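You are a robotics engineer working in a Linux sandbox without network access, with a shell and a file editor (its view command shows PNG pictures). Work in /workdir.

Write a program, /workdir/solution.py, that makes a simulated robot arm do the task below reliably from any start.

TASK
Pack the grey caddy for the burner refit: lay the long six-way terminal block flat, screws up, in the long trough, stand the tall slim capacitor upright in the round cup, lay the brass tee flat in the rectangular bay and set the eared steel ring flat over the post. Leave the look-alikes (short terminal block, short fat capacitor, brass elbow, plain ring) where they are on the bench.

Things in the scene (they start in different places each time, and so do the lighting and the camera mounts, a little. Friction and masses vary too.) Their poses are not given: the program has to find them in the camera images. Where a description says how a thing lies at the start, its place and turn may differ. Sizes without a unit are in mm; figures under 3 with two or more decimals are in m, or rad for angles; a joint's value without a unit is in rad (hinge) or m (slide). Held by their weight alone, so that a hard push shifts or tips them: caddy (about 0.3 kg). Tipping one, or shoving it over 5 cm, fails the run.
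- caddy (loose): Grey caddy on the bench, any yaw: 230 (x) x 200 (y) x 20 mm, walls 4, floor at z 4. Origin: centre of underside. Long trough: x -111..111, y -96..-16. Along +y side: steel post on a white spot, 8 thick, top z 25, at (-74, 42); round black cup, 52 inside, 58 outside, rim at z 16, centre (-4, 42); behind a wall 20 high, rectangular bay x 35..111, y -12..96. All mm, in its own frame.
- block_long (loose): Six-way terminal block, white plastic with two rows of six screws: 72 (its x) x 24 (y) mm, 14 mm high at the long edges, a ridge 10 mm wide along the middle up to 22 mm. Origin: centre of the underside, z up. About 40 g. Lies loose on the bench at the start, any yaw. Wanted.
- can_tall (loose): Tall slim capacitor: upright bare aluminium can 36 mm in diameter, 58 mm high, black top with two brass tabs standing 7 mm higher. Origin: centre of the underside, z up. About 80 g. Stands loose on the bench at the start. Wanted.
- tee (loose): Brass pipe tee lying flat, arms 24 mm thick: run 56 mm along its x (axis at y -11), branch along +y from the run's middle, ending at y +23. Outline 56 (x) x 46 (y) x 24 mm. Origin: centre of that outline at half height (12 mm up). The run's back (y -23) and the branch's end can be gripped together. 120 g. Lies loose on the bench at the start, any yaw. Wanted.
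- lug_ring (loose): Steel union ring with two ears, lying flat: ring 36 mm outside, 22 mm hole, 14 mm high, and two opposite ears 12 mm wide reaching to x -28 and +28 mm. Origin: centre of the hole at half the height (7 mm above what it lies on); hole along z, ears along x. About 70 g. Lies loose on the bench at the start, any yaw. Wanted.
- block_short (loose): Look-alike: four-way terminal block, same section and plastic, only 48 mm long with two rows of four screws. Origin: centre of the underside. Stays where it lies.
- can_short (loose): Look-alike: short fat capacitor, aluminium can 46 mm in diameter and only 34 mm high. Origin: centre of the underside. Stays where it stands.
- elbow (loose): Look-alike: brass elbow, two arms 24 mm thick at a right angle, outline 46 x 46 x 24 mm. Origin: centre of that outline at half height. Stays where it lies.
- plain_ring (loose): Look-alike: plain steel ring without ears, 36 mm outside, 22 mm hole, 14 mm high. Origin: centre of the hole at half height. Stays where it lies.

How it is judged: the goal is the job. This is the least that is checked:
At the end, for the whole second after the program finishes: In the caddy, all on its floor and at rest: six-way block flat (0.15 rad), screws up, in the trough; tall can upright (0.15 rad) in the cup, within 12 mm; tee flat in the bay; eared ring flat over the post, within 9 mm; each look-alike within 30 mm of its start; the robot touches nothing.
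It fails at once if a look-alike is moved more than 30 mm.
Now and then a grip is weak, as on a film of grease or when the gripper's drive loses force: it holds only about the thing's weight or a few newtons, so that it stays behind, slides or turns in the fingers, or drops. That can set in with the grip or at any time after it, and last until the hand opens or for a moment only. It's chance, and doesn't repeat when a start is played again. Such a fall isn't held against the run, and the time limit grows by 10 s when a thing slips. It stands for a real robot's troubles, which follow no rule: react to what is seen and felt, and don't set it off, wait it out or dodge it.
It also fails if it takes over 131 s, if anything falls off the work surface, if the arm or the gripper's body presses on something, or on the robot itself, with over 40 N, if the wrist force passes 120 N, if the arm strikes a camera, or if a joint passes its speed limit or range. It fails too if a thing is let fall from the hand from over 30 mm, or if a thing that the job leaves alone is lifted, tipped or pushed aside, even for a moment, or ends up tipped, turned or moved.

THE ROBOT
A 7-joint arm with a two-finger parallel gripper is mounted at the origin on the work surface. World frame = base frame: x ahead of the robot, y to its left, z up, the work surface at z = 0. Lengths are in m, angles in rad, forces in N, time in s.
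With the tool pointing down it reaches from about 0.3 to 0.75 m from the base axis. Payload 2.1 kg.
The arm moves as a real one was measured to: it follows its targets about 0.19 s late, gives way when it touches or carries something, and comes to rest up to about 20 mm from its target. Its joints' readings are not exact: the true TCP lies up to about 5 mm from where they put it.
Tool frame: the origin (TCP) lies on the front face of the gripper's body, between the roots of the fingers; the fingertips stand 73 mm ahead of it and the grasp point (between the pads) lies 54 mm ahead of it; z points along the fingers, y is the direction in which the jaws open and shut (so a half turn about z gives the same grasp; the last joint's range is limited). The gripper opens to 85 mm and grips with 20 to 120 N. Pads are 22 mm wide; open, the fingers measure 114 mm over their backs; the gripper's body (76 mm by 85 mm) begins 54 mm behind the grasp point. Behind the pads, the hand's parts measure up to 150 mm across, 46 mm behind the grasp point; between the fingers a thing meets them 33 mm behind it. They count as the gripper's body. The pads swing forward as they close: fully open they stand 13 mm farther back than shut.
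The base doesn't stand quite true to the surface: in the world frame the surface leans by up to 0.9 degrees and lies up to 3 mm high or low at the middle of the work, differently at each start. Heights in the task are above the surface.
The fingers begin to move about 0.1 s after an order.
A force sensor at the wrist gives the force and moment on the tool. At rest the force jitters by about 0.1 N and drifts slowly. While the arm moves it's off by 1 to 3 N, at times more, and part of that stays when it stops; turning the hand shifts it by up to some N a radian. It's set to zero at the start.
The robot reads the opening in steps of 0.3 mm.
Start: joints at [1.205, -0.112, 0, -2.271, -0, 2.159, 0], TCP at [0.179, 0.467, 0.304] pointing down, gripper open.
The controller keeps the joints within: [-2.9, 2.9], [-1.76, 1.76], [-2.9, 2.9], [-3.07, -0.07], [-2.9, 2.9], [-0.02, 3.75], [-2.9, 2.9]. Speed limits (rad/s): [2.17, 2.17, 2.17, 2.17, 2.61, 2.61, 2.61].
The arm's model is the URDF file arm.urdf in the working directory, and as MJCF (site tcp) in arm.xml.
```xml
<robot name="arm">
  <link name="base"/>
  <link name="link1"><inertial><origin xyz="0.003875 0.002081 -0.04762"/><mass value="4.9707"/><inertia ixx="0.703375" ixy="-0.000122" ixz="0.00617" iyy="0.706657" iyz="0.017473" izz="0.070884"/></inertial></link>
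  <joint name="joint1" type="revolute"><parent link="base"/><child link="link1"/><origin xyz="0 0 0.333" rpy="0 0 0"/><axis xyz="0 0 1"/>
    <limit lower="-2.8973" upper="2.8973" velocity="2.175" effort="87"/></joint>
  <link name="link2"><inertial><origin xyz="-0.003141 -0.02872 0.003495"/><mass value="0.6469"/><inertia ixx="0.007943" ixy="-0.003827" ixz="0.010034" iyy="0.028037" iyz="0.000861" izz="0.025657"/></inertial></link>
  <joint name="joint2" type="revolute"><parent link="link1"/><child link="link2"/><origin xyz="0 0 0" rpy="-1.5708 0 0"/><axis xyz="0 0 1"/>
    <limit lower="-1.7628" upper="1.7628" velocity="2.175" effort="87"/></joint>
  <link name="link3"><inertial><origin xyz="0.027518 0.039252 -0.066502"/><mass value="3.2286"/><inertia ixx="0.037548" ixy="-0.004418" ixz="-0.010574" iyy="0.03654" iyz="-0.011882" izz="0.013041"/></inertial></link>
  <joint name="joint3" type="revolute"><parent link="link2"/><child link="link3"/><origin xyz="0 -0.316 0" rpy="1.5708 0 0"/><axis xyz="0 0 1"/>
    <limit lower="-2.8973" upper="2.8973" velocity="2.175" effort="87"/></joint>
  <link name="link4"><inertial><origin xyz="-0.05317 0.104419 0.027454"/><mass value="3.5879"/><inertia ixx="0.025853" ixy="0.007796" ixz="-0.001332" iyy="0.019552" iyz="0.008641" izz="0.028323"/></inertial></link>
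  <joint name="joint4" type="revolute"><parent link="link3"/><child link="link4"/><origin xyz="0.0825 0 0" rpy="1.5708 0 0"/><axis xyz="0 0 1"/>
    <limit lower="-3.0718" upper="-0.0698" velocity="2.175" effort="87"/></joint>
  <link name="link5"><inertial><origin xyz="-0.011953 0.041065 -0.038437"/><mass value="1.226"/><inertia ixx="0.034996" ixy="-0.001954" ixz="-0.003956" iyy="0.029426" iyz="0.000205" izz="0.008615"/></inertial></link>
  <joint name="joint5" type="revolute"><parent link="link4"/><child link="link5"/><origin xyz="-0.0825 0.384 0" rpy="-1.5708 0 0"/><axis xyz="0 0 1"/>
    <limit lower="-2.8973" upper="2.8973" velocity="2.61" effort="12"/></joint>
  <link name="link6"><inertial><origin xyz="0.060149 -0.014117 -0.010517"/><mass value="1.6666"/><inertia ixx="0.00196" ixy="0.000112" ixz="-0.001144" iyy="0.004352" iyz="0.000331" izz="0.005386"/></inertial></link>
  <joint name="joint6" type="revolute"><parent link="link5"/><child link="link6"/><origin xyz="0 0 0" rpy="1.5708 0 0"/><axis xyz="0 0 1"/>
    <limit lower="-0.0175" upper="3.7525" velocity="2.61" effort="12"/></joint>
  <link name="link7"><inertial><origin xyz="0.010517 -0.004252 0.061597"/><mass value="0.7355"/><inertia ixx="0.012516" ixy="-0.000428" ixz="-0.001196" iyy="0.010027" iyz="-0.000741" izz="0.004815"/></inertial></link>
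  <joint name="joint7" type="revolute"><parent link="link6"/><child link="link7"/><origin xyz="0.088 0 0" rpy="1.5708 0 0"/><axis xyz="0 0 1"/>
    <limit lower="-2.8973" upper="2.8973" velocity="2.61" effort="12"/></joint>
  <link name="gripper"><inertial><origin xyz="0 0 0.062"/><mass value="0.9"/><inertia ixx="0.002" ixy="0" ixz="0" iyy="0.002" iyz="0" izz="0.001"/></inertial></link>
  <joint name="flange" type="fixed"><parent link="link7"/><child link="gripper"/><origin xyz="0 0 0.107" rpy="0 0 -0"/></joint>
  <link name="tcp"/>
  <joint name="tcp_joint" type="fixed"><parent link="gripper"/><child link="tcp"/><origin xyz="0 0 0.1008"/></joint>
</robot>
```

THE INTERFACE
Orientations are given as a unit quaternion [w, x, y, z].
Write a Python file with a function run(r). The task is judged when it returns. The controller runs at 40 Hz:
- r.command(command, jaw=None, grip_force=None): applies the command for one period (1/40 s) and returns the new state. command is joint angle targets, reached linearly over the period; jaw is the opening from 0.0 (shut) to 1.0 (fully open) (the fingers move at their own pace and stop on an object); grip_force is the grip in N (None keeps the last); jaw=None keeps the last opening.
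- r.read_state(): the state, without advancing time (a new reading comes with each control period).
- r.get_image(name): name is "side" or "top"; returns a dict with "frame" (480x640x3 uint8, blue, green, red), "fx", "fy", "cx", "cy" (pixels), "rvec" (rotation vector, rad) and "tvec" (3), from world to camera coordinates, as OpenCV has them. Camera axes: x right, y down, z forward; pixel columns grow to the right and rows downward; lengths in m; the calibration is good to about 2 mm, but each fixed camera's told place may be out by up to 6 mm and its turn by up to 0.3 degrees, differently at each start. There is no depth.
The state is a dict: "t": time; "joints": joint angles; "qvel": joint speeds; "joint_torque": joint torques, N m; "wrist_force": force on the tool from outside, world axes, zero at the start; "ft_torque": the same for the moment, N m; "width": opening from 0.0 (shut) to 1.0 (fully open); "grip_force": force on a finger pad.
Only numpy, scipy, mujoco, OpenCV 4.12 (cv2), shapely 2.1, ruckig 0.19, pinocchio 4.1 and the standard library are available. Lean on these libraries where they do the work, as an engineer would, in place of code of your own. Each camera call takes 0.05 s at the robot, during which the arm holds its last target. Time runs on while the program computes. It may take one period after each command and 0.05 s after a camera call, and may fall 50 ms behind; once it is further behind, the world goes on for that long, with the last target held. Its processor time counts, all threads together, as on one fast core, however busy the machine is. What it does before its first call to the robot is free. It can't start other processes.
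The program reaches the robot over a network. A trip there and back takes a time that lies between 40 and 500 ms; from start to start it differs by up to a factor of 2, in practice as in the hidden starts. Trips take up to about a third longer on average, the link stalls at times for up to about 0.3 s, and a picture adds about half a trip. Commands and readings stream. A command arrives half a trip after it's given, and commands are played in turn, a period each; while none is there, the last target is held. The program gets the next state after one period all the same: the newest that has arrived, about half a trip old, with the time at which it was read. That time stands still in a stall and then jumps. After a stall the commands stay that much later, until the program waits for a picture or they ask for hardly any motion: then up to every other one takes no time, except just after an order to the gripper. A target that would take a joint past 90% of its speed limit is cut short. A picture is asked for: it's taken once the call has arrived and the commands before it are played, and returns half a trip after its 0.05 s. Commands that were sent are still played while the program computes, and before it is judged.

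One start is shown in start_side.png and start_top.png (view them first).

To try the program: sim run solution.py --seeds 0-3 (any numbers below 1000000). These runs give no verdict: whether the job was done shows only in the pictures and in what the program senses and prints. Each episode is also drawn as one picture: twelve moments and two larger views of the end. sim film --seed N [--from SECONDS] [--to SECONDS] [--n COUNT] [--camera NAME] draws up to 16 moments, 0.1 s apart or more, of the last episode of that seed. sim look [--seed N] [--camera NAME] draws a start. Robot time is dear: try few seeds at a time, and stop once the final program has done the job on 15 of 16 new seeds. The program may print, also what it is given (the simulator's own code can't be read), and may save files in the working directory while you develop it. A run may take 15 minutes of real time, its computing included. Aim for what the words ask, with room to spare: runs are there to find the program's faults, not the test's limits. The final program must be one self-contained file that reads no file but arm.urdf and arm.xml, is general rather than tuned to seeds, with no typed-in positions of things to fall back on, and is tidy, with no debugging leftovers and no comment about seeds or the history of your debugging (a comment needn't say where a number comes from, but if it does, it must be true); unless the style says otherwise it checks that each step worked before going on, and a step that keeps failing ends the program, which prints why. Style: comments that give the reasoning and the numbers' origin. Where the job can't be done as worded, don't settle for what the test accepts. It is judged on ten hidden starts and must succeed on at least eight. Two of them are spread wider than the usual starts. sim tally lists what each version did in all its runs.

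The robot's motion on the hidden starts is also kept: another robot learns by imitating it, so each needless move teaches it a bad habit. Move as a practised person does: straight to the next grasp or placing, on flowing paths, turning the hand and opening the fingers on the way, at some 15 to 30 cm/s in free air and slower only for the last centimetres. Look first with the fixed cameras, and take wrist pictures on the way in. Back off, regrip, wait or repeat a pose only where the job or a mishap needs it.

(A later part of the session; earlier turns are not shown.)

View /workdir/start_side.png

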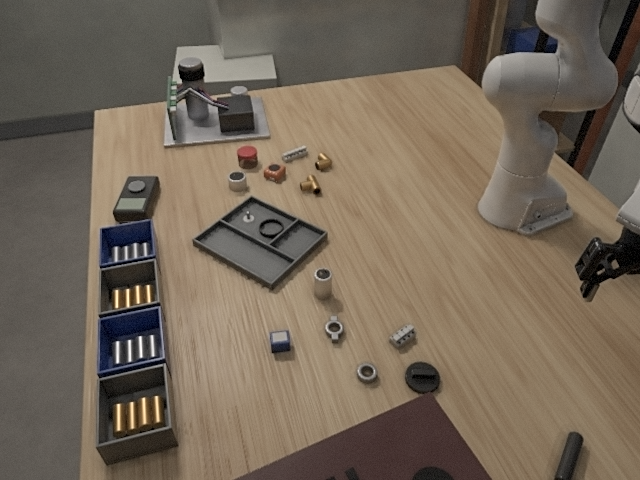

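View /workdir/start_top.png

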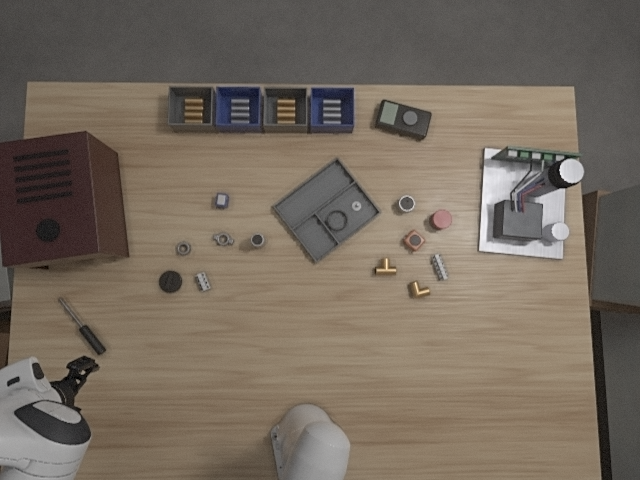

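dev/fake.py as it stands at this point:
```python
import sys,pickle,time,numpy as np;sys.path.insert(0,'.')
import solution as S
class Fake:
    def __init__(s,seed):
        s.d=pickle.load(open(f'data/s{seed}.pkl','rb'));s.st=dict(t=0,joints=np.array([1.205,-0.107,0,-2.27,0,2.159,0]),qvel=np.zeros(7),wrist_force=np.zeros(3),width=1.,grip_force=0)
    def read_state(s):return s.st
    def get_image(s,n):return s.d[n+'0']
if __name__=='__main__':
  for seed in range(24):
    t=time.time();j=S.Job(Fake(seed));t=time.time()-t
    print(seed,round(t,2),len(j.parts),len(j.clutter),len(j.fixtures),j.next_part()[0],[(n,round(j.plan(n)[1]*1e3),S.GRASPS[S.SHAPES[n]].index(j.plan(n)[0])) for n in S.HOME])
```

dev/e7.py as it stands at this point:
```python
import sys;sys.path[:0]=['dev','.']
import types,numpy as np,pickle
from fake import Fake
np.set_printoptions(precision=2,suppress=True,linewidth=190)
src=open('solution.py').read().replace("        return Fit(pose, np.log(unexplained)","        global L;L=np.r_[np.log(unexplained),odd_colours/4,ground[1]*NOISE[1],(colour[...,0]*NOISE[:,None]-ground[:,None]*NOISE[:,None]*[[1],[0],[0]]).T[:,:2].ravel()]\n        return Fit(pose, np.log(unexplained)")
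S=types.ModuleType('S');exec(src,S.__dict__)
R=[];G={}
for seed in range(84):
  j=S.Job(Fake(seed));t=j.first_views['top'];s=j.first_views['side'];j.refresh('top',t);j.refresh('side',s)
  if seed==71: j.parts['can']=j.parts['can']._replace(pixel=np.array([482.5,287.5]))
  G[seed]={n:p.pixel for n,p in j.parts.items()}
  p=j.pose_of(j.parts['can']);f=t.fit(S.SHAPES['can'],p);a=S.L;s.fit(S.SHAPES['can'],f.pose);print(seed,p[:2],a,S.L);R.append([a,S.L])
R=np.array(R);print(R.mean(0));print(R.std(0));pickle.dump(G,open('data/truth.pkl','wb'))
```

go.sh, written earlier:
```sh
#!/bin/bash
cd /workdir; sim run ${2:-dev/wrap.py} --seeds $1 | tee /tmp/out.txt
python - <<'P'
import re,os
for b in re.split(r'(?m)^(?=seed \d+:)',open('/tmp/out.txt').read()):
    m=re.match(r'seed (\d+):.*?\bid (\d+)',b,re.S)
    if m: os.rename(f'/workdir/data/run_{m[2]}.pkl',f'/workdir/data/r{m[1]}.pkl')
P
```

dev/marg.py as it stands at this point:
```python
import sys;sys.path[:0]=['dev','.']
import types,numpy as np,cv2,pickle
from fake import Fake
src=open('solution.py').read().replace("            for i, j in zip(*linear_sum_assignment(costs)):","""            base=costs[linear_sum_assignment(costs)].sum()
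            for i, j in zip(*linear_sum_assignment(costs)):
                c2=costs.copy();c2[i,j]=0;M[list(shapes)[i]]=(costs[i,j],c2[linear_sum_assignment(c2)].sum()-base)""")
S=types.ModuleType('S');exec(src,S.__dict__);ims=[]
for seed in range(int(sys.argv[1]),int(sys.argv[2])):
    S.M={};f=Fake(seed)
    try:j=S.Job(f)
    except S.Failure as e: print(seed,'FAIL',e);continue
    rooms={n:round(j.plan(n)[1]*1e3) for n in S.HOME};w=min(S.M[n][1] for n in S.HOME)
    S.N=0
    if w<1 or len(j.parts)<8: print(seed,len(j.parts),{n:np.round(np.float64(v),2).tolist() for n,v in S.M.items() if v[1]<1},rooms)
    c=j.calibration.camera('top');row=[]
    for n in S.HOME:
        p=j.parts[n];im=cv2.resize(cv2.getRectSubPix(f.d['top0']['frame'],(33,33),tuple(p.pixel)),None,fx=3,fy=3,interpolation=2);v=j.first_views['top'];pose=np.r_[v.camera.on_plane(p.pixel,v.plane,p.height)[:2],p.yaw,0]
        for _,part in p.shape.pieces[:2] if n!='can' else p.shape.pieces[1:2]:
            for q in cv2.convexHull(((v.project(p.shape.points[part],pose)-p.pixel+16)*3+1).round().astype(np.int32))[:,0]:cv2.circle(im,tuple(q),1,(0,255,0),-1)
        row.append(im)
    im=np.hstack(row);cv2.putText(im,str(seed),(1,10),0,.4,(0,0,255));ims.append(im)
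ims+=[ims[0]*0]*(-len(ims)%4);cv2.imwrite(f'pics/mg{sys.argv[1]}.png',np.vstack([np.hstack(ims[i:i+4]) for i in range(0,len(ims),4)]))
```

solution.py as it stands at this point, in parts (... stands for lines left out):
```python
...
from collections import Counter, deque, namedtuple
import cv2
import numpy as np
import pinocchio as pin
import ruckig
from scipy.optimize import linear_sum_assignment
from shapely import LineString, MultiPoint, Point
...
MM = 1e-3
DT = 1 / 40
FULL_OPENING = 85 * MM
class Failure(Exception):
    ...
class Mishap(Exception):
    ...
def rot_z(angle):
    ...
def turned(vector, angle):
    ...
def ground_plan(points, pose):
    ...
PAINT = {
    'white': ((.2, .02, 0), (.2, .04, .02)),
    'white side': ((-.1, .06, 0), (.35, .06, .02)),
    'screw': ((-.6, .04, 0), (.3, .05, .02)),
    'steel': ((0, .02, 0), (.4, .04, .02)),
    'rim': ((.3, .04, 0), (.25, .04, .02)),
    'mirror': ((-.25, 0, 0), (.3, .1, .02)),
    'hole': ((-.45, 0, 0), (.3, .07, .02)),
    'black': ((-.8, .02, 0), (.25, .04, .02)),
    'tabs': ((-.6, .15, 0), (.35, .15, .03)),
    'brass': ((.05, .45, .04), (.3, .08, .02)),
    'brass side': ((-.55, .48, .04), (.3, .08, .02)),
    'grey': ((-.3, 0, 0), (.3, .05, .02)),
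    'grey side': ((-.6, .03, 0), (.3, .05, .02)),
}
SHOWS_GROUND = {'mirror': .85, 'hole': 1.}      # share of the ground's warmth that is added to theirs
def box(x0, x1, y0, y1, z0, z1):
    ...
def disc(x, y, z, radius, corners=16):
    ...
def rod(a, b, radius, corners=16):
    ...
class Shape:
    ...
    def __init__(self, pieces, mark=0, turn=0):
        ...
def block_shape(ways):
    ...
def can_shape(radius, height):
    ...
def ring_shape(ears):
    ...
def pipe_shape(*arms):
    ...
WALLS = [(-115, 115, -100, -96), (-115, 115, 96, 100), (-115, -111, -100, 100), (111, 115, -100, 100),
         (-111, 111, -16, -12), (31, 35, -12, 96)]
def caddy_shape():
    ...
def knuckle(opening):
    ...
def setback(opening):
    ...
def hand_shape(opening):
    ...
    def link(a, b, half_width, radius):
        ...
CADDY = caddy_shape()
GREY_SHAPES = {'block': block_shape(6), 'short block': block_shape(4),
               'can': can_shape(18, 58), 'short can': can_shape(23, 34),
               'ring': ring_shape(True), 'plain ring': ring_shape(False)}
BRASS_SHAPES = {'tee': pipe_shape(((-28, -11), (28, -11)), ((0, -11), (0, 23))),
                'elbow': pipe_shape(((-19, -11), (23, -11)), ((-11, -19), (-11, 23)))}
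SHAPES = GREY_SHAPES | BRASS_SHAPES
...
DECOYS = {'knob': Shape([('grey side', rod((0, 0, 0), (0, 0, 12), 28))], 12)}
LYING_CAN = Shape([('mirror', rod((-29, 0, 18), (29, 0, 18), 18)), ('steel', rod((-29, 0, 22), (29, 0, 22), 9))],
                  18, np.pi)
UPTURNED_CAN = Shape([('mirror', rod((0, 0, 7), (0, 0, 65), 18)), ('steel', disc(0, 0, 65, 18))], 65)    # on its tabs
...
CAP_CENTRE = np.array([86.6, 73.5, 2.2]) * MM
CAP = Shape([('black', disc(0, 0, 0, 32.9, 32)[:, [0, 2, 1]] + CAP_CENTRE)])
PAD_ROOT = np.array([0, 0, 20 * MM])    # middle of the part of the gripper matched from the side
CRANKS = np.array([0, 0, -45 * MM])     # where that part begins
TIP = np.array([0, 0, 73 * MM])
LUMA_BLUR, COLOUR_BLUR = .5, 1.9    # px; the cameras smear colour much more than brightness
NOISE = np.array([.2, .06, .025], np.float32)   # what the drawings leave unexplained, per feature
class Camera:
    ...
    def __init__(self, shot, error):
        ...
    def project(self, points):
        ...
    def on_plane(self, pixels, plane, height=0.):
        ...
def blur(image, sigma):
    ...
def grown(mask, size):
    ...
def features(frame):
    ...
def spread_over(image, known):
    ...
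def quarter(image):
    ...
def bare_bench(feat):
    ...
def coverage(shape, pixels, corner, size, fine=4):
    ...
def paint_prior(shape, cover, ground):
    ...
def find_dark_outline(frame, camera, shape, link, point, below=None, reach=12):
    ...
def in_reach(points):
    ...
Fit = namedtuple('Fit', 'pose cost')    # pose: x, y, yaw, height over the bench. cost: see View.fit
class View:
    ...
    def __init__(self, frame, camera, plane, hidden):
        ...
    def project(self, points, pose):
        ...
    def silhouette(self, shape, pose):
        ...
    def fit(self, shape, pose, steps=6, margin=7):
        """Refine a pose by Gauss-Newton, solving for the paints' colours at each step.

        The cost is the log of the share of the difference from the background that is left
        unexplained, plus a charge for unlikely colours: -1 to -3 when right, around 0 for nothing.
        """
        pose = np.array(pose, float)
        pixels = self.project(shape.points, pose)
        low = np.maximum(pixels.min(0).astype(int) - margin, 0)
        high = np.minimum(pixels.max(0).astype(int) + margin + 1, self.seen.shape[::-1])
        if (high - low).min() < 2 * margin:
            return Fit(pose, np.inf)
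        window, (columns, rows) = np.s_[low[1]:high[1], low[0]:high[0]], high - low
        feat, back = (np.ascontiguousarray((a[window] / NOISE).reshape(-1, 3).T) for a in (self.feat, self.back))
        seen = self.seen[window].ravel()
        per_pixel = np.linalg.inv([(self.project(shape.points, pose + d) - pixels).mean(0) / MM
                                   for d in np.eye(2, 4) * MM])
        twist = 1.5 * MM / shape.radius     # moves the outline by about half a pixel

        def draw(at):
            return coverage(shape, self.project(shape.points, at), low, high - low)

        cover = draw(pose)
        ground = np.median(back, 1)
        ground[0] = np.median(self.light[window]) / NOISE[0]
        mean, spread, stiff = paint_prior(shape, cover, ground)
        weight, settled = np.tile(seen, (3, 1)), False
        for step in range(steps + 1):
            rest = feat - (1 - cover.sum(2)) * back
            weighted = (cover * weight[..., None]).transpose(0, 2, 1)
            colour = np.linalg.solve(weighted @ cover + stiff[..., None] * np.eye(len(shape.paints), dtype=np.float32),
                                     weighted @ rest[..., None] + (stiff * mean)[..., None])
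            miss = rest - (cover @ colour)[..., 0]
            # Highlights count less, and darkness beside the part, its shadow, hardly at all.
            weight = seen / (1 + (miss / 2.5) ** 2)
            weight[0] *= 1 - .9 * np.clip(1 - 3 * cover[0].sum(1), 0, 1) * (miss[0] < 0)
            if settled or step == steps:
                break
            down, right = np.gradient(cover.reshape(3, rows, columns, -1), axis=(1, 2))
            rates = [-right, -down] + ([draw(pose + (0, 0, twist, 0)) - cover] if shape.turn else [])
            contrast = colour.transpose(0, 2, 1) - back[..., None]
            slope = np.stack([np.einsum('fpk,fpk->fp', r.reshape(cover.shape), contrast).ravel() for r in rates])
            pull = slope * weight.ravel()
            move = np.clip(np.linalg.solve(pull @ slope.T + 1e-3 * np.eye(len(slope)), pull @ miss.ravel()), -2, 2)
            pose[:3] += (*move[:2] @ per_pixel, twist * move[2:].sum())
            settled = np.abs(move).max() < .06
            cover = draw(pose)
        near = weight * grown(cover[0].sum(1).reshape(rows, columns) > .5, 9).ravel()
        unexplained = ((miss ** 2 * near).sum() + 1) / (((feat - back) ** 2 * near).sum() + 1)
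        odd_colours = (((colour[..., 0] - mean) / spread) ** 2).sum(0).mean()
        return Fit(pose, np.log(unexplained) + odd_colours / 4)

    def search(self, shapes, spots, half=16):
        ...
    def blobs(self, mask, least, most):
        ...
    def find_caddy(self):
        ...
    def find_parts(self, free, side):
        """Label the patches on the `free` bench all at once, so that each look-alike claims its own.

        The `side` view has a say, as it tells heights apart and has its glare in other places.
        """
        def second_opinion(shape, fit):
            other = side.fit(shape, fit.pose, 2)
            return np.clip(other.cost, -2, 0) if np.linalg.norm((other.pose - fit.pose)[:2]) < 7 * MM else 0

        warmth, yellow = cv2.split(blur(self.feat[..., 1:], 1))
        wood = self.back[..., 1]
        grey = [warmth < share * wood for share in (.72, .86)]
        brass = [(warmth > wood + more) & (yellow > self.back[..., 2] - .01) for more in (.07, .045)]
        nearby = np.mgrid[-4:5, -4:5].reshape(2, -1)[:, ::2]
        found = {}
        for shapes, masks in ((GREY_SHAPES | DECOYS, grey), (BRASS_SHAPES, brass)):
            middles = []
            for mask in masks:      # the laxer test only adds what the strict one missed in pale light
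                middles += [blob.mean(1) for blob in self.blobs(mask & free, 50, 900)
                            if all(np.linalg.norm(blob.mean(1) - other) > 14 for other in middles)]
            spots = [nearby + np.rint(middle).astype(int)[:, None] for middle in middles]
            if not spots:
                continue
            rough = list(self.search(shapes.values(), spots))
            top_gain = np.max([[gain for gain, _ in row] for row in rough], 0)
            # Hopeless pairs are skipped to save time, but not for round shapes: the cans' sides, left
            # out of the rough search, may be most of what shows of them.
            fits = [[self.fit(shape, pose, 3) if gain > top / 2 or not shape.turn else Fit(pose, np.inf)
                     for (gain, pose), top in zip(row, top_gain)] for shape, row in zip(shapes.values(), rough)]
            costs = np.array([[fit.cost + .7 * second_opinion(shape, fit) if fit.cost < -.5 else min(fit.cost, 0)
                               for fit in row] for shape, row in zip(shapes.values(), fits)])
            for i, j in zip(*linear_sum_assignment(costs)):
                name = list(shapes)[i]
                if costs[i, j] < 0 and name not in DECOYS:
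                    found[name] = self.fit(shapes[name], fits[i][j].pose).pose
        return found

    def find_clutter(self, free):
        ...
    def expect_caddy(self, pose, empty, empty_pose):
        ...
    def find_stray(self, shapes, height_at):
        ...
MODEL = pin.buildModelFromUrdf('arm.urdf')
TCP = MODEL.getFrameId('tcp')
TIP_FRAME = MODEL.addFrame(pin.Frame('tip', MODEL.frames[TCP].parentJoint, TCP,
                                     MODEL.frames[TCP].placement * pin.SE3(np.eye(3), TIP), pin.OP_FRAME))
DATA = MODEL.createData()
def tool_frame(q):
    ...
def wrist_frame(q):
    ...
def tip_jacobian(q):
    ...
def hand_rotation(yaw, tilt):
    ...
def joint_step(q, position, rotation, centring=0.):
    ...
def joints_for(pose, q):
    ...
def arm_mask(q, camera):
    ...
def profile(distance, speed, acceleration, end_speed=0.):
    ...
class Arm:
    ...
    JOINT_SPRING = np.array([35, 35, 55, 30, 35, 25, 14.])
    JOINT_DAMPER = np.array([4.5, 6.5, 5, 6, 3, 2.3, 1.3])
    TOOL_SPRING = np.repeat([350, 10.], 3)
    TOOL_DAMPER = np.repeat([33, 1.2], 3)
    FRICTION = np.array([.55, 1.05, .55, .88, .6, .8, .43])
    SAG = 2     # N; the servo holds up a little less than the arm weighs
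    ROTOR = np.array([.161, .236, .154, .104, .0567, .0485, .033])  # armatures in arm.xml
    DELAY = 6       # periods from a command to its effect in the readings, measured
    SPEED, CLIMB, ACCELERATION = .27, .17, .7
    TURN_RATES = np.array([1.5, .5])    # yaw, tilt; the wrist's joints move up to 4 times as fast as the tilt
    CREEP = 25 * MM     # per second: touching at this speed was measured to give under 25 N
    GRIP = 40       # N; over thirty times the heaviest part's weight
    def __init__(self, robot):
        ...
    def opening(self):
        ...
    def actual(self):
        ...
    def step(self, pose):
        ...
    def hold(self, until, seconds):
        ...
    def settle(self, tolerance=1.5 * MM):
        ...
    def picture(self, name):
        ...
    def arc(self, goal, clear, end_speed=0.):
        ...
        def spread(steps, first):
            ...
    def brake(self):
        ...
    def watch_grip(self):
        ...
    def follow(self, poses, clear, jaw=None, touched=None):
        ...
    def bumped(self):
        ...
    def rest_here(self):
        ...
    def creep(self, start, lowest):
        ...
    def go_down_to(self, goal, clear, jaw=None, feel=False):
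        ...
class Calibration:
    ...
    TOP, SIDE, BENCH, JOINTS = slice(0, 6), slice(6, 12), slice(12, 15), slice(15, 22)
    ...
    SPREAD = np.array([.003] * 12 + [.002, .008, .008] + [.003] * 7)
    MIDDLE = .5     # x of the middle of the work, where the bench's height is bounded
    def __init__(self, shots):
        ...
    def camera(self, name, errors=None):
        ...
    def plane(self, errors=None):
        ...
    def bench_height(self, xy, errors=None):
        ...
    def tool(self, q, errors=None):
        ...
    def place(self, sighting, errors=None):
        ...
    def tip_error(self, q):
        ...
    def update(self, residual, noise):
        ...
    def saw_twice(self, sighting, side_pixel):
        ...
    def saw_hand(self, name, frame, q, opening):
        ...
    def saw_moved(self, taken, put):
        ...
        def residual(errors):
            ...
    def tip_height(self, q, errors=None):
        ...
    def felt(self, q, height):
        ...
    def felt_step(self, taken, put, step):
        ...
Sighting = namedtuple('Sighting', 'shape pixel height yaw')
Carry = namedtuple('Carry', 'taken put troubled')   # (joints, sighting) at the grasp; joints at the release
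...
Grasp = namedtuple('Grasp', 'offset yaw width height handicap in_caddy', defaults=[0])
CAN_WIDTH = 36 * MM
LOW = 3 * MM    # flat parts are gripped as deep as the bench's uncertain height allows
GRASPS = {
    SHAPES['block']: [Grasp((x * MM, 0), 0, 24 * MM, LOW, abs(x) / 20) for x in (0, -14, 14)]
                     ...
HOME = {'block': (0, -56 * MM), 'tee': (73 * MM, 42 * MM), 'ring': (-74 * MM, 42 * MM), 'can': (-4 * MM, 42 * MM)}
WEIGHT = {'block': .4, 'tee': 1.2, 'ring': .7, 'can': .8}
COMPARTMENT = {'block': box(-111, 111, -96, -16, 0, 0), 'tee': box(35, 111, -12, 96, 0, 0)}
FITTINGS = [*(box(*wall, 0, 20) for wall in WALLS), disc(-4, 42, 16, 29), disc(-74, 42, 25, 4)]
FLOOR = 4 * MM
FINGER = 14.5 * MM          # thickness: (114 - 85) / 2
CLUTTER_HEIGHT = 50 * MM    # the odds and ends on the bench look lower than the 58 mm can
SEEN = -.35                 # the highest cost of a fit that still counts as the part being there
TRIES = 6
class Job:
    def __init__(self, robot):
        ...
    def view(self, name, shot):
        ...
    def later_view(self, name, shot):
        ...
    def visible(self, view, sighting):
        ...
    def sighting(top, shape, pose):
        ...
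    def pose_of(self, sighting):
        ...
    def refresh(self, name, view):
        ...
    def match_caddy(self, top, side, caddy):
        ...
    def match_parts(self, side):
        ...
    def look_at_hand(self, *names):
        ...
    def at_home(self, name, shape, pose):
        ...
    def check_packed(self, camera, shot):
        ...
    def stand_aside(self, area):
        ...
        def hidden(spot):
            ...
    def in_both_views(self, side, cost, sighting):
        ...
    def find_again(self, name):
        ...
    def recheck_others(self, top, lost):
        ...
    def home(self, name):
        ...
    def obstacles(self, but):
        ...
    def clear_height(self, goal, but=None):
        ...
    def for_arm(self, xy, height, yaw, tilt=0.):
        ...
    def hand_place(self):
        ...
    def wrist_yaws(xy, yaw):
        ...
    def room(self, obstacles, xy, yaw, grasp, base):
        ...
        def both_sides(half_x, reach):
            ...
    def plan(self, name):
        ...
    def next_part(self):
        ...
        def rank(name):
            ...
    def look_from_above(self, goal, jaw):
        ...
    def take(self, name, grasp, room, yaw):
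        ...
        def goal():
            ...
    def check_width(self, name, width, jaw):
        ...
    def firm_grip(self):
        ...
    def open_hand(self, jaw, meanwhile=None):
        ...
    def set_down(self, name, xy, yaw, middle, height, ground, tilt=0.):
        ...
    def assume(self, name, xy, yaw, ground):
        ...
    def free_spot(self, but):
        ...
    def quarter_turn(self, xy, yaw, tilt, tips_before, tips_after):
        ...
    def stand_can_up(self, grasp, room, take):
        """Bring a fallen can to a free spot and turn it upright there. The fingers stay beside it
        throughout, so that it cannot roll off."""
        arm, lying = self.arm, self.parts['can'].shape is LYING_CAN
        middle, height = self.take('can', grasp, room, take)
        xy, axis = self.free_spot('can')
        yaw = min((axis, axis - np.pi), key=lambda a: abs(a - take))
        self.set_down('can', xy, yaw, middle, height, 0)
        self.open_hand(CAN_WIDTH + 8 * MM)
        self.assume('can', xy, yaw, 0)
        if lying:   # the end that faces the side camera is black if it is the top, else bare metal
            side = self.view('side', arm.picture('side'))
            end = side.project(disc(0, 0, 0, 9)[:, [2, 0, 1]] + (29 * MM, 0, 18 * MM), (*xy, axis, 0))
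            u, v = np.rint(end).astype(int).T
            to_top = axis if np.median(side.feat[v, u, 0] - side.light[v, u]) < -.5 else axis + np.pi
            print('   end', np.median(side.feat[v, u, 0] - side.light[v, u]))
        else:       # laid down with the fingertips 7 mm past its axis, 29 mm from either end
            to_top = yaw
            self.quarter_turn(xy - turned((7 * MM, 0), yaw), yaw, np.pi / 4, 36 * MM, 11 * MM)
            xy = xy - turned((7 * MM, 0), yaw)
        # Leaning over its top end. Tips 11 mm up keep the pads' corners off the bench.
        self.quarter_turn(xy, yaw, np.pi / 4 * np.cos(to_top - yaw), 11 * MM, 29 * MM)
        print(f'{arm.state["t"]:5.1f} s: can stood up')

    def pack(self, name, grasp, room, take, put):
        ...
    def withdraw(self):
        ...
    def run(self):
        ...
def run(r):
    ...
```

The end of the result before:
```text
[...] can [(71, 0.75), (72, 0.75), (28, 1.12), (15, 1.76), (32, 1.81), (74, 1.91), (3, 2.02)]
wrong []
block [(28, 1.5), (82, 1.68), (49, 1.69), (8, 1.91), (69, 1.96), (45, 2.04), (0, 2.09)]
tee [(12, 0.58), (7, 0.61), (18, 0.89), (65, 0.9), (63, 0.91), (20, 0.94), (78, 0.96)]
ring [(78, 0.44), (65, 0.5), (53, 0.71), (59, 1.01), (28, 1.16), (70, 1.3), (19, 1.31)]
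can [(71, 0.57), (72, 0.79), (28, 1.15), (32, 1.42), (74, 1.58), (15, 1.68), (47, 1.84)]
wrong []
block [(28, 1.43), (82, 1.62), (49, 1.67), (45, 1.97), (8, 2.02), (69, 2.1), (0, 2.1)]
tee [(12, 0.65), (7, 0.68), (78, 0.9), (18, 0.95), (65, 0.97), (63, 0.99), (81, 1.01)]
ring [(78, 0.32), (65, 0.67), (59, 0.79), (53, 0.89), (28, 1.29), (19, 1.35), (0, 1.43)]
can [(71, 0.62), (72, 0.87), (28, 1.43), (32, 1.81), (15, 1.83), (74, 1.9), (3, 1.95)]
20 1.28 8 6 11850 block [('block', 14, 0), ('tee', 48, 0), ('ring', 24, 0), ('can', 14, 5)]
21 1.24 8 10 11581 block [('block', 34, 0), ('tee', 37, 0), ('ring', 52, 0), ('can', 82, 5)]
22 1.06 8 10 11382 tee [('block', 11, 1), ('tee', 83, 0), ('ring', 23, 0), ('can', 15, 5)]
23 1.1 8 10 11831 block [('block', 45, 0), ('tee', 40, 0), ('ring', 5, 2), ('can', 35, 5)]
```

```bash
cd /workdir; export OPENBLAS_NUM_THREADS=1; python - <<'P'
exec(open('dev/ed.py').read())
cut("        def second_opinion(shape, fit):","        warmth, yellow =","""        def joint_cost(shape, fit):
            if fit.cost > -.5:
                return min(fit.cost, 0)
            return fit.cost + .6 * np.clip(side.fit(shape, fit.pose, 2).cost, -2, 0)

""")
cut("            costs = np.array([[fit.cost + .7","            for i, j in zip(*linear","""            costs = np.array([[joint_cost(shape, fit) for fit in row] for shape, row in zip(shapes.values(), fits)])
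""")
save()
P
(python dev/marg.py 0 44 & python dev/marg.py 44 84 & wait)
```

View /workdir/pics/mg0.png

View /workdir/pics/mg44.png

```text
53 8 {'ring': [-2.52, 0.74]} {'block': 42, 'tee': 33, 'ring': 17, 'can': 44}
59 8 {'ring': [-2.49, 0.95]} {'block': 28, 'tee': 49, 'ring': 27, 'can': 32}
63 8 {'tee': [-3.05, 0.95], 'elbow': [-2.28, 0.95]} {'block': 53, 'tee': 83, 'ring': 38, 'can': 64}
65 8 {'ring': [-2.24, 0.55], 'plain ring': [-2.23, 0.77], 'tee': [-2.92, 0.94], 'elbow': [-2.32, 0.94]} {'block': 19, 'tee': 35, 'ring': 41, 'can': 16}
71 8 {'can': [-1.24, 0.66]} {'block': 78, 'tee': 59, 'ring': 40, 'can': 64}
72 8 {'can': [-1.98, 0.77]} {'block': 32, 'tee': 53, 'ring': 19, 'can': 24}
78 8 {'ring': [-1.42, 0.38]} {'block': 52, 'tee': 14, 'ring': 17, 'can': 21}
7 8 {'tee': [-1.54, 0.64], 'elbow': [-2.48, 0.64]} {'block': 37, 'tee': 43, 'ring': 6, 'can': 19}
12 8 {'tee': [-1.48, 0.6], 'elbow': [-0.96, 0.6]} {'block': 34, 'tee': 12, 'ring': 15, 'can': 18}
18 8 {'tee': [-2.47, 0.93], 'elbow': [-2.87, 0.93]} {'block': 52, 'tee': 23, 'ring': 21, 'can': 119}
20 8 {'tee': [-2.08, 0.98], 'elbow': [-1.85, 0.98]} {'block': 14, 'tee': 48, 'ring': 24, 'can': 14}
```

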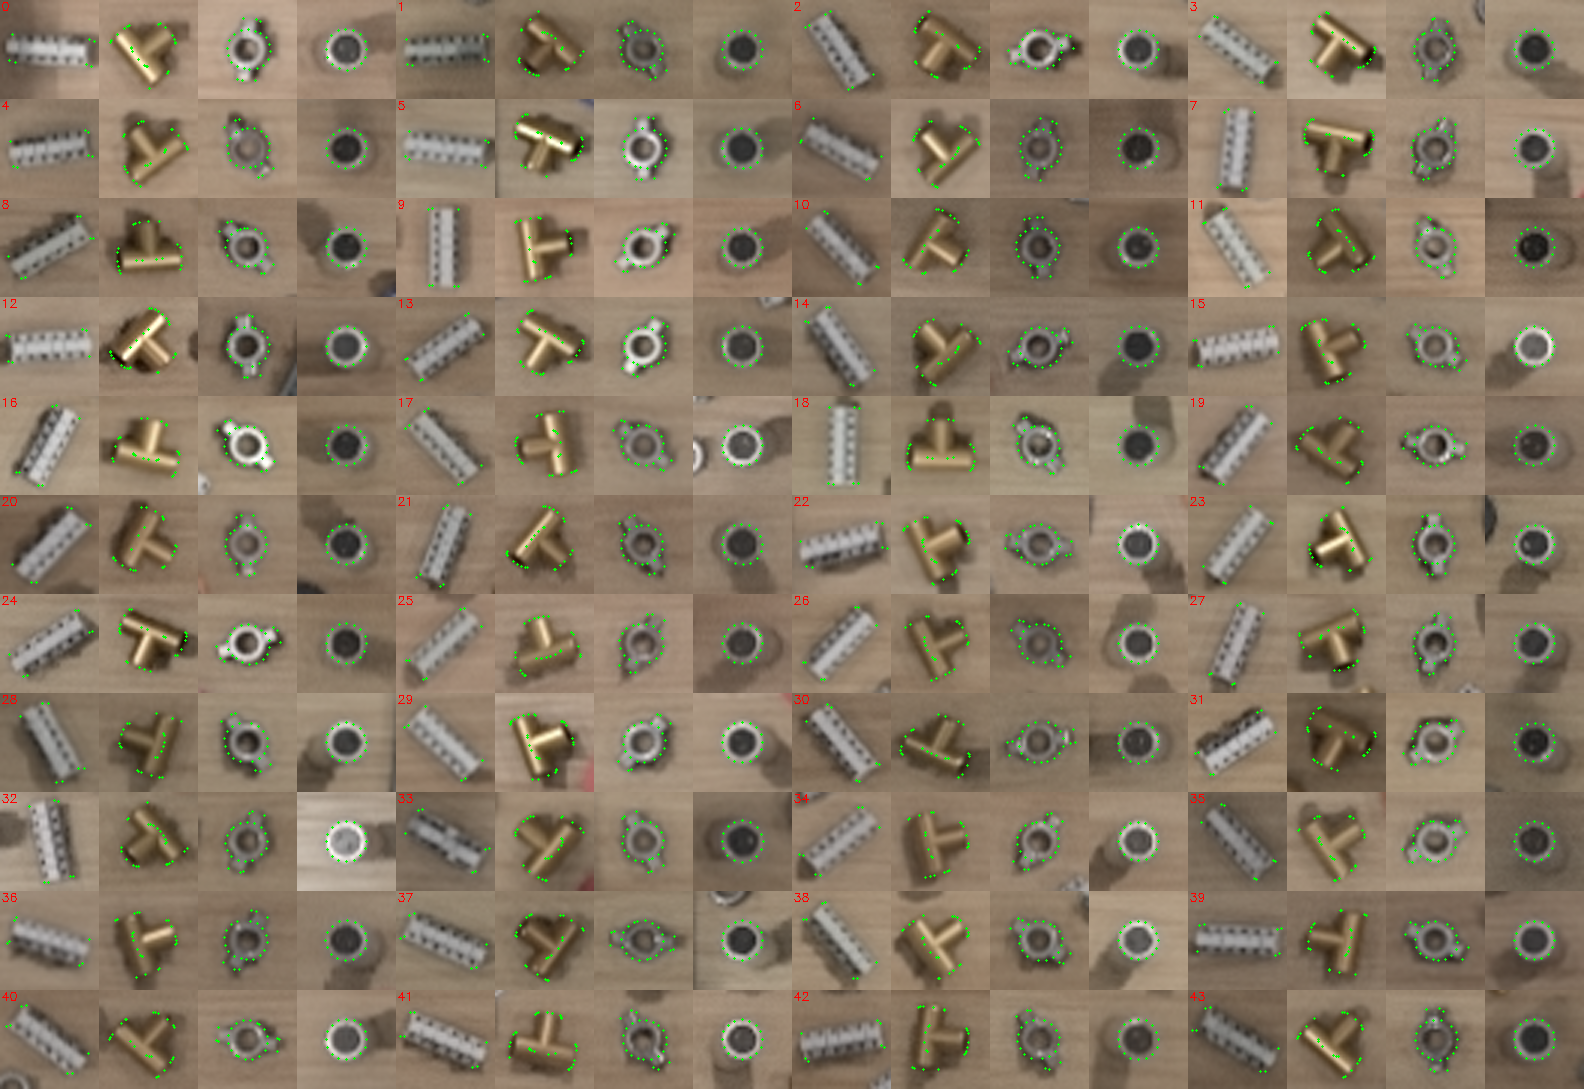

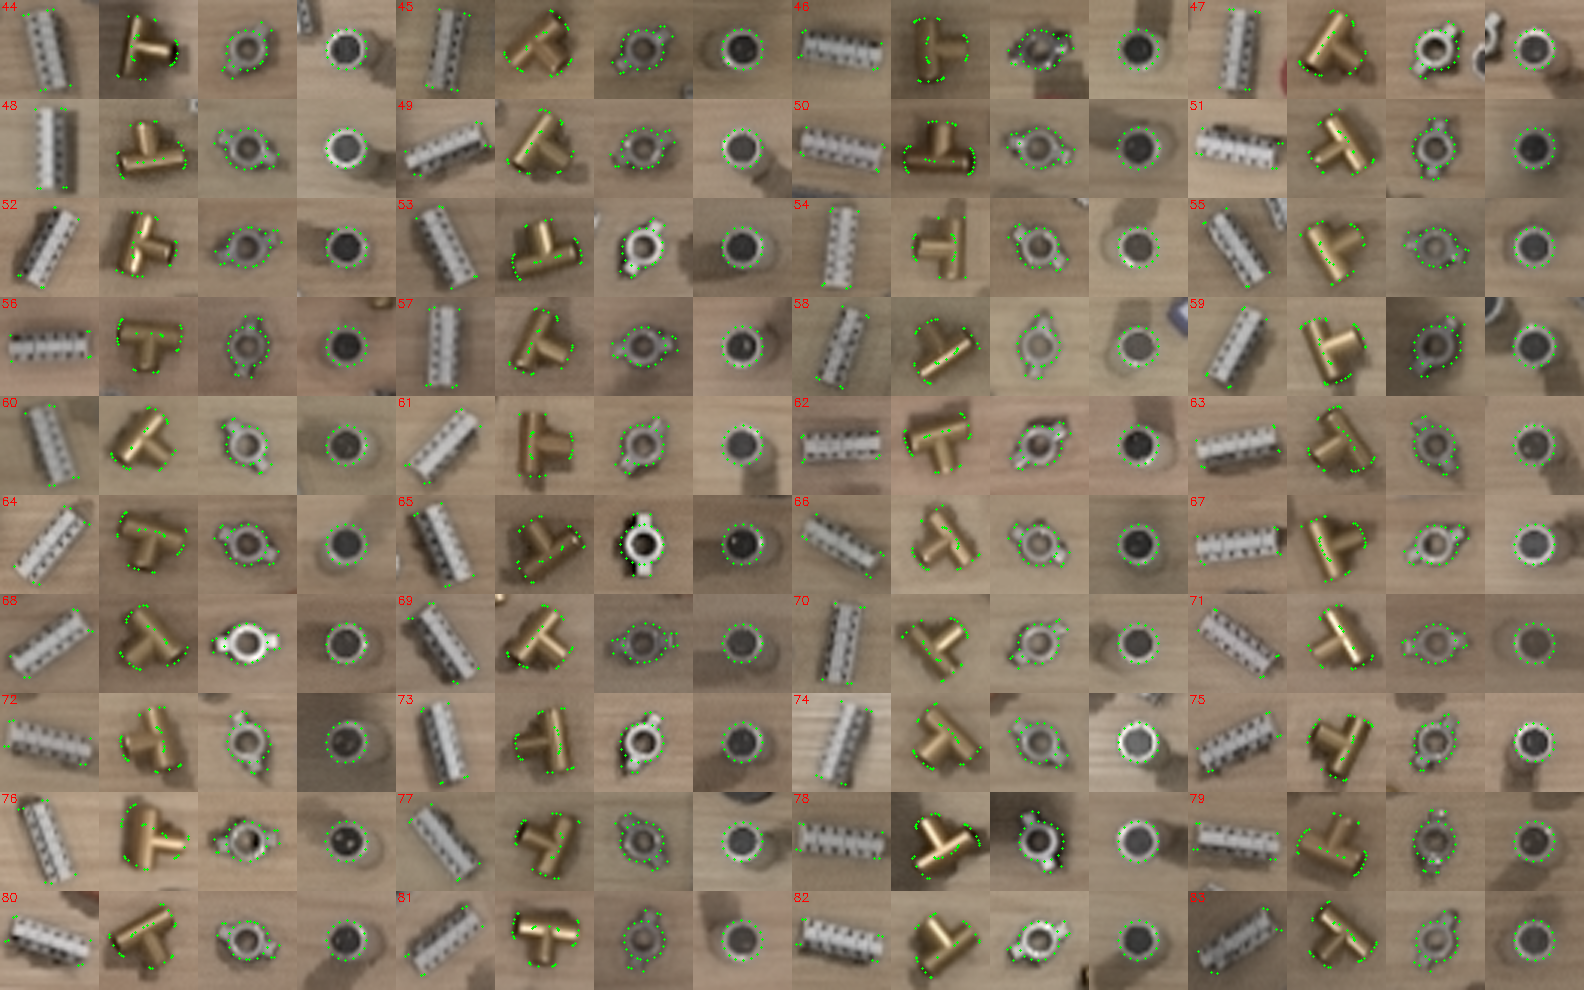

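```bash
cd /workdir; cat dev/plan.txt; echo 'dict(can=.12)' > dev/plan.txt; dev/go.sh 8-9 dev/drop.py; dev/go.sh 16
```

```text
dict(can=.12)
seed 8: ran (49.93 s, 0.82 s of it while the program computed)
  peaks (forces smoothed over 0.04 s; joint_speed as a share of its limit): {'wrist_N': 14.51, 'joint_speed': 0.78}
  printed:
       at grasp [ 0.   0.  -1.  -0.8  1.1] room 51 0
       gripped 22.6 40 [-0.5  2.2] 3.1
       at place [-0.2 -0.2  0.9 -0.3 -0.5]
      6.9 s: block put in its place
       at grasp [-0.6 -0.   0.6 -1.5  0.5] room 28 0
       check top block -1.09 [-1.6  0.6 -4.6  0. ]
       gripped 44.9 41 [-0.4 -2.3] -2.5
       at place [ 1.8  2.1  3.9  4.  -0.5]
     12.4 s: tee put in its place
       at grasp [-1.1 -0.8  0.3 -5.7  2. ] room 55 0
       check top tee -3.56 [  4.4   1.9 -16.8   0. ]
       gripped 33.2 40 [-0.4  1. ] 1.2
       at place [ 0.6 -0.1 -1.1  1.8 -0.5]
     18.1 s: ring put in its place
       at grasp [-0.2 -0.4  0.8 -2.   1.1] room 24 1.832595714594046
       gripped 34.8 40 [-0.3  0.1] 20.5
       DROP can 22.6
     23.5 s: can: it slipped out of the fingers
       stray [(-1.6, 1, [471.0, -85.0, 2952.0, 16.0]), (-1.56, 1, [472.0, -86.0, -137.0, 12.0]), (-1.35, 1, [473.0, -87.0, -29.0, 16.0]), (-1.01, 1, [475.0, -85.0, 72.0, 16.0]), (-0.94, 2, [478.0, -86.0, 0.0, 4.0])]
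     25.3 s: can found out of its place
       at grasp [ 1.2  0.3  0.8  2.3 -2.7] room 19 0
       gripped 34.6 40 [-1.  -0.5] 22.1
       at place [ 0.5  0.1 11.  -2.5  0.8]
       end -0.51549935
       at place [-0.6  0.  -6.5 -0.8 -1.2]
     38.5 s: can stood up
       stray [(-4.0, 0, [330.0, -250.0, 0.0, 0.0]), (-4.0, 0, [330.0, -250.0, 0.0, 0.0]), (-3.95, 0, [330.0, -249.0, 0.0, 0.0]), (-3.94, 0, [330.0, -249.0, 0.0, 0.0]), (-1.6, 2, [331.0, -246.0, 0.0, 0.0])]
     41.6 s: can found out of its place
       at grasp [ 0.8  0.7  0.6  2.2 -0.1] room 177 0.7853981633974483
       check top ring -0.74 [ -0.    0.1 -18.2   0. ]
       gripped 35.1 30 [ 0.8 -0.5] 19.4
       at place [ 1.   1.1 -0.6  0.9 -2.1]
     46.9 s: can put in its place
       check side can -1.06 [1.9 0.9 0.  0. ]
     48.6 s: all four parts are packed
    id 464768 [-0.3, 0.2, -0.7, -0.2, -0.1, -0.2, 0.6, 1.0, -0.1, -0.7, 0.8, 0.4, -0.1, -0.4, 0.1, -0.1, 0.6, 0.2, -0.3, -0.2, -0.9, -0.0]
seed 9: ran (52.82 s, 0.88 s of it while the program computed)
  peaks (forces smoothed over 0.04 s; joint_speed as a share of its limit): {'wrist_N': 8.6, 'joint_speed': 0.6}
  printed:
       at grasp [ 0.9 -0.3  0.6 -2.9 -0.2] room 44 0
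       gripped 44.6 42 [-1.5 -1.1] -0.4
       at place [-0.5  0.   0.1  3.7  0.1]
      6.9 s: tee put in its place
       at grasp [-0.6 -0.4  0.2 -1.8  1.2] room 42 0
       check top tee -3.23 [ -0.  -2. -19.   0.]
       gripped 22.9 40 [-0.3 -1.1] 3.6
       at place [-0.2 -0.3 -0.8 -1.6  0.7]
     14.2 s: block put in its place
       at grasp [-0.9  0.3  1.1  5.8 -0.3] room 31 0
       check top block -1.25 [  1.3   0.7 -16.1   0. ]
       gripped 33.4 40 [-1.1 -0.4] 0.7
       at place [ 0.6  0.1  0.5 -3.  -0.7]
     21.0 s: ring put in its place
       at grasp [-0.3 -1.4  0.4  0.5 -1.3] room 73 1.832595714594046
       gripped 35.1 40 [ 0.5 -0.7] 20.1
       DROP can 24.4
     25.4 s: can: it slipped out of the fingers
       stray [(-5.11, 1, [481.0, -269.0, 2555.0, 4.0]), (-5.1, 1, [481.0, -269.0, 2557.0, 4.0]), (-5.1, 1, [481.0, -269.0, 2572.0, 4.0]), (-5.0, 1, [481.0, -270.0, -423.0, 0.0]), (-4.88, 1, [481.0, -269.0, -459.0, 4.0])]
     27.7 s: can found out of its place
       at grasp [-0.1 -0.7  0.5 -1.4 -0.7] room 43 0
       check top ring -0.92 [  0.2  -0.  -17.6   0. ]
       gripped 34.3 40 [-1.4 -0.6] 11.4
       at place [ 0.3  0.   3.8  7.1 -2.1]
       end -0.000102996826
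       at place [-0.1 -2.4  4.2 -2.3 -3. ]
     41.5 s: can stood up
       stray [(-4.25, 0, [513.0, -264.0, 0.0, 0.0]), (-4.25, 0, [513.0, -263.0, 0.0, 0.0]), (-4.25, 0, [513.0, -263.0, 0.0, 0.0]), (-4.25, 0, [513.0, -263.0, 0.0, 0.0]), (-1.91, 2, [512.0, -262.0, 0.0, 0.0])]
     44.7 s: can found out of its place
       at grasp [0.1 0.7 1.2 1.6 2.4] room 31 1.0471975511965976
       gripped 34.8 40 [-0.4  0.3] 20.4
       at place [-0.3  0.2 -0.7 -0.1 -1.3]
     50.1 s: can put in its place
       check side can -1.12 [1.8 0.1 0.  0. ]
     51.4 s: all four parts are packed
    id 62669 [-1.8, -0.9, -0.3, 0.0, -0.5, -0.8, -0.6, -0.5, 1.2, 1.2, 0.3, 1.0, -1.1, -1.3, -0.5, 0.4, 0.9, 0.6, -0.3, 0.3, -0.9, -0.0]
seed 8 drawn, picture: /workdir/pics/film_108_8.png
seed 9 drawn, picture: /workdir/pics/film_108_9.png
2 run
seed 16: ran (32.17 s, 0.51 s of it while the program computed)
  peaks (forces smoothed over 0.04 s; joint_speed as a share of its limit): {'wrist_N': 7.12, 'joint_speed': 0.46}
  printed:
       at grasp [-0.5 -0.4  0.6 -1.1 -0.3] room 25 0
       gripped 44.6 41 [-0.3  1.4] -0.6
       at place [-0.6 -1.6 -0.6 -2.5 -1.5]
      9.9 s: tee put in its place
       at grasp [ 0.4 -0.1  1.2 -0.9 -0.6] room 55 0
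       check top tee -3.26 [-0.7  0.4 14.7  0. ]
       gripped 22.9 40 [-1.5 -0.9] 4.4
       at place [-0.6 -1.  -1.2  2.2  0.6]
     17.3 s: block put in its place
       at grasp [-1.   0.   0.3 -5.7 -2. ] room 30 0
       check top block -1.5 [ 1.1 -2.  -5.9  0. ]
       gripped 33.2 40 [ 0.  -0.5] 1.9
       at place [-0.2 -0.5  2.9  2.7 -0.3]
     24.3 s: ring put in its place
       at grasp [-1.   0.9  0.3  1.9  2.5] room 72 2.0943951023931953
       check top ring -1.11 [  0.6  -1.8 -10.    0. ]
       gripped 34.8 40 [-1.  -0.1] 21.1
       at place [-0.1 -1.  -0.5  0.4 -3.9]
     29.5 s: can put in its place
       check side can -1.43 [ 0.7 -0.   0.   0. ]
     30.9 s: all four parts are packed
    id 11041 [0.7, 0.4, -0.0, -0.4, 0.5, -0.2, -0.2, 1.1, -0.1, -0.3, -0.1, 1.5, 0.8, -0.0, -0.8, 0.0, 0.5, 0.1, -0.2, 0.1, -0.0, -0.0]
seed 16 drawn, picture: /workdir/pics/film_109_16.png
1 run
```

View /workdir/pics/film_108_8.png

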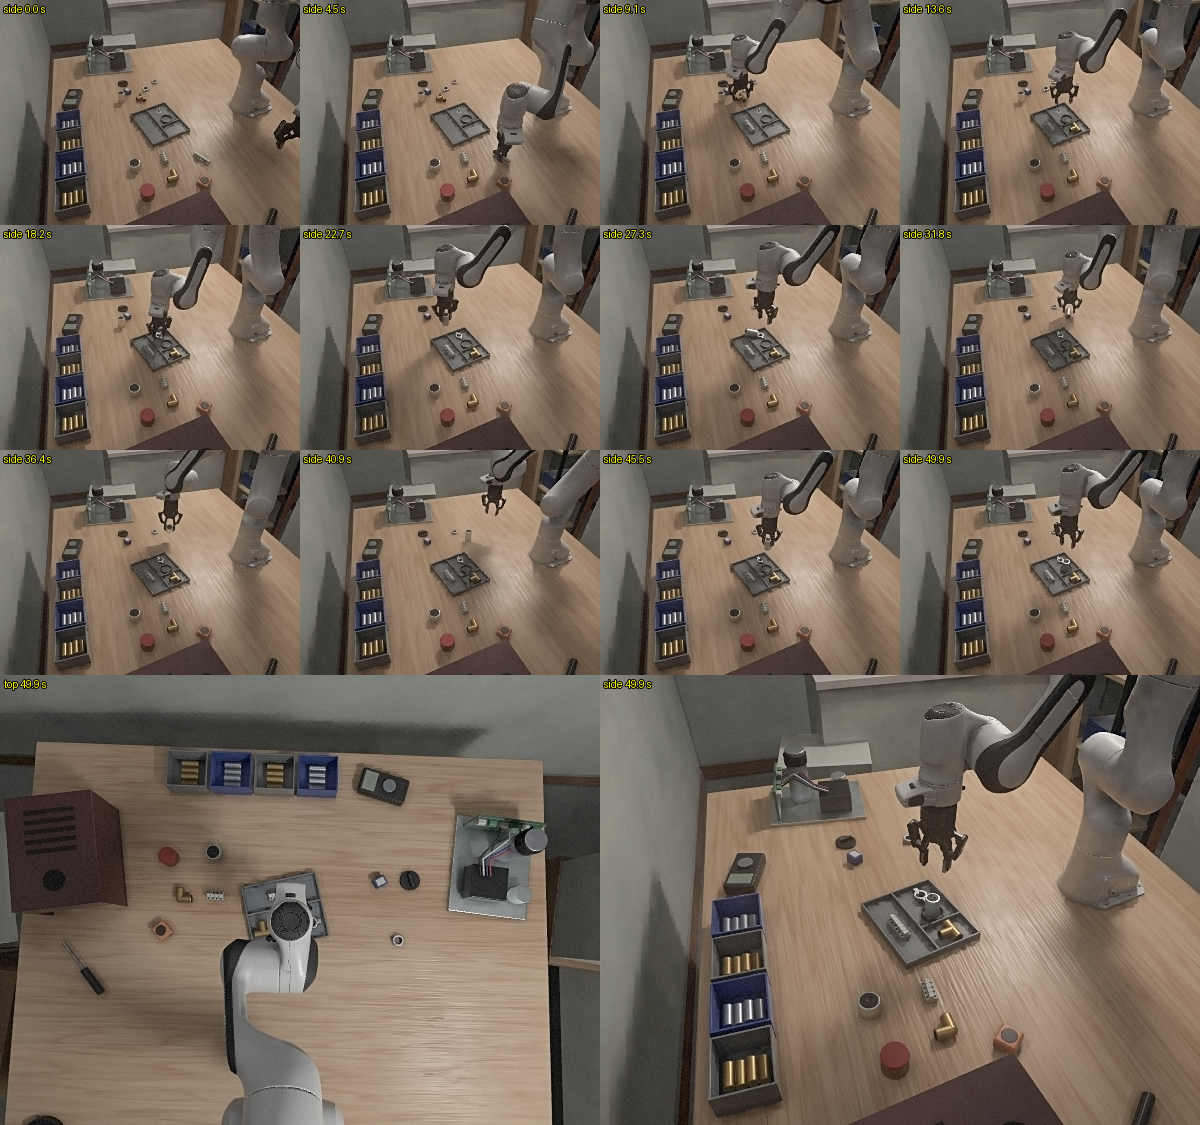

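```bash
cd /workdir; export OPENBLAS_NUM_THREADS=1; cp solution.py dev/sol_dbg.py; python - <<'P'
exec(open('dev/ed.py').read())
import re
s=re.sub(r"(?m)^ *print\('   .*\n","",s)
rep("""        if lying:   # the end that faces the side camera is black if it is the top, else bare metal
""","""        if lying:
            # The end that faces the side camera is black if it is the top, else bare metal. Their
            # log brightness against the bench was measured as -0.5 and 0.
""")
rep("side.light[v, u]) < -.5 else","side.light[v, u]) < -.27 else")
rep("""            to_top = yaw
            self.quarter_turn(xy - turned((7 * MM, 0), yaw), yaw, np.pi / 4, 36 * MM, 11 * MM)
            xy = xy - turned((7 * MM, 0), yaw)
""","""            to_top, xy = yaw, xy - turned((7 * MM, 0), yaw)
            self.quarter_turn(xy, yaw, np.pi / 4, 36 * MM, 11 * MM)
""")
save()
P
awk 'length>120{print NR": "$0}' solution.py; python -m pyflakes solution.py 2>&1 | head; grep -n "print(" solution.py; cat dev/wrap.py; grep -n armature arm.xml | head -8
cat > dev/e7.py <<'P'
import sys;sys.path[:0]=['dev','.']
import types,numpy as np
from fake import Fake
np.set_printoptions(precision=2,suppress=True,linewidth=190)
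src=open('solution.py').read().replace("        return Fit(pose, np.log(unexplained)","        global L;L=(colour[...,0]*NOISE[:,None]-ground[:,None]*NOISE[:,None]*[[1],[0],[0]]).T\n        return Fit(pose, np.log(unexplained)")
S=types.ModuleType('S');exec(src,S.__dict__);R=[]
for seed in range(50,84):
  j=S.Job(Fake(seed));t=j.first_views['top'];j.refresh('top',t);t.fit(S.SHAPES['can'],j.pose_of(j.parts['can']));R.append(S.L)
print(np.mean(R,0),np.std(R,0))
P
python dev/e7.py
```

```text
578:     forearm = [DATA.oMi[5].act(np.array(p)) for p in ((0, 0, -.22), (0, .08, -.12), (0, .08, 0))]    # it bulges sideways
583:     pixels = camera.project(chain)[:, None] + (radii * camera.focal[0] / depth)[:, None, None] * disc(0, 0, 0, 1 / MM)[:, :2]
757:         return start - np.outer(np.arange(1, (start[2] - lowest) / (self.CREEP * DT) + 1), (0, 0, self.CREEP * DT, 0, 0))
976:             self.hand_seen |= self.calibration.saw_hand(name, shot['frame'], np.array(self.arm.state['joints']), opening)
1125:         pairs = [(knuckles if height > tips + 50 * MM else fingers, plan) for plan, height in obstacles if height > tips]
1376:                 print(f'{self.arm.state["t"]:5.1f} s: {name} found', 'in' if name in self.packed else 'out of', 'its place')
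1212:            print(f'{arm.state["t"]:5.1f} s: {name}: the grip is weak, taking a new one')
1313:        print(f'{arm.state["t"]:5.1f} s: can stood up')
1341:        print(f'{arm.state["t"]:5.1f} s: {name} put in its place')
1369:                print(f'{self.arm.state["t"]:5.1f} s: {name}: {mishap}')
1376:                print(f'{self.arm.state["t"]:5.1f} s: {name} found', 'in' if name in self.packed else 'out of', 'its place')
1377:        print(f'{self.arm.state["t"]:5.1f} s: all four parts are packed')
1384:        print(f'stopped: {failure}')
import pickle,sys,numpy as np,traceback
src=open('/workdir/solution.py').read()
S={'__name__':'sol'};exec(compile(src,'solution.py','exec'),S)
class Tap:
    def __init__(s,r): s.r=r;s.log=[];s.pics=[];s.job=None
    def read_state(s): return s.r.read_state()
    def command(s,c,jaw=None,grip_force=None):
        st=s.r.command(c,jaw=jaw,grip_force=grip_force);s.log.append((np.array(c),s.job.arm.pose.copy(),s.job.arm.q.copy(),jaw,st));return st
    def get_image(s,n):
        d=s.r.get_image(n);s.pics.append((n,d,s.r.read_state(),len(s.log)));return d
def run(r):
    t=Tap(r);j=None
    try:
        j=S['Job'].__new__(S['Job']);t.job=j;j.__init__(t);j.run()
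    except Exception: traceback.print_exc(file=sys.stdout)
    i=abs(int(t.pics[0][1]['tvec'][0]*1e7));print('id',i,(j.calibration.errors/j.calibration.SPREAD).round(1).tolist())
    pickle.dump(dict(log=t.log,pics=t.pics,err=j.calibration.errors),open(f'/workdir/data/run_{i}.pkl','wb'))
5:      <joint name="joint1" axis="0 0 1" range="-2.8973 2.8973" armature="0.161"/>
8:        <joint name="joint2" axis="0 0 1" range="-1.7628 1.7628" armature="0.236"/>
11:          <joint name="joint3" axis="0 0 1" range="-2.8973 2.8973" armature="0.154"/>
14:            <joint name="joint4" axis="0 0 1" range="-3.0718 -0.0698" armature="0.104"/>
17:              <joint name="joint5" axis="0 0 1" range="-2.8973 2.8973" armature="0.0567"/>
20:                <joint name="joint6" axis="0 0 1" range="-0.0175 3.7525" armature="0.0485"/>
23:                  <joint name="joint7" axis="0 0 1" range="-2.8973 2.8973" armature="0.033"/>
[[-0.23  0.24  0.  ]
 [ 0.32  0.04 -0.  ]
 [-0.64  0.02 -0.  ]
 [-0.66  0.11 -0.  ]] [[0.11 0.02 0.01]
 [0.07 0.01 0.01]
 [0.11 0.01 0.  ]
 [0.13 0.08 0.  ]]
```

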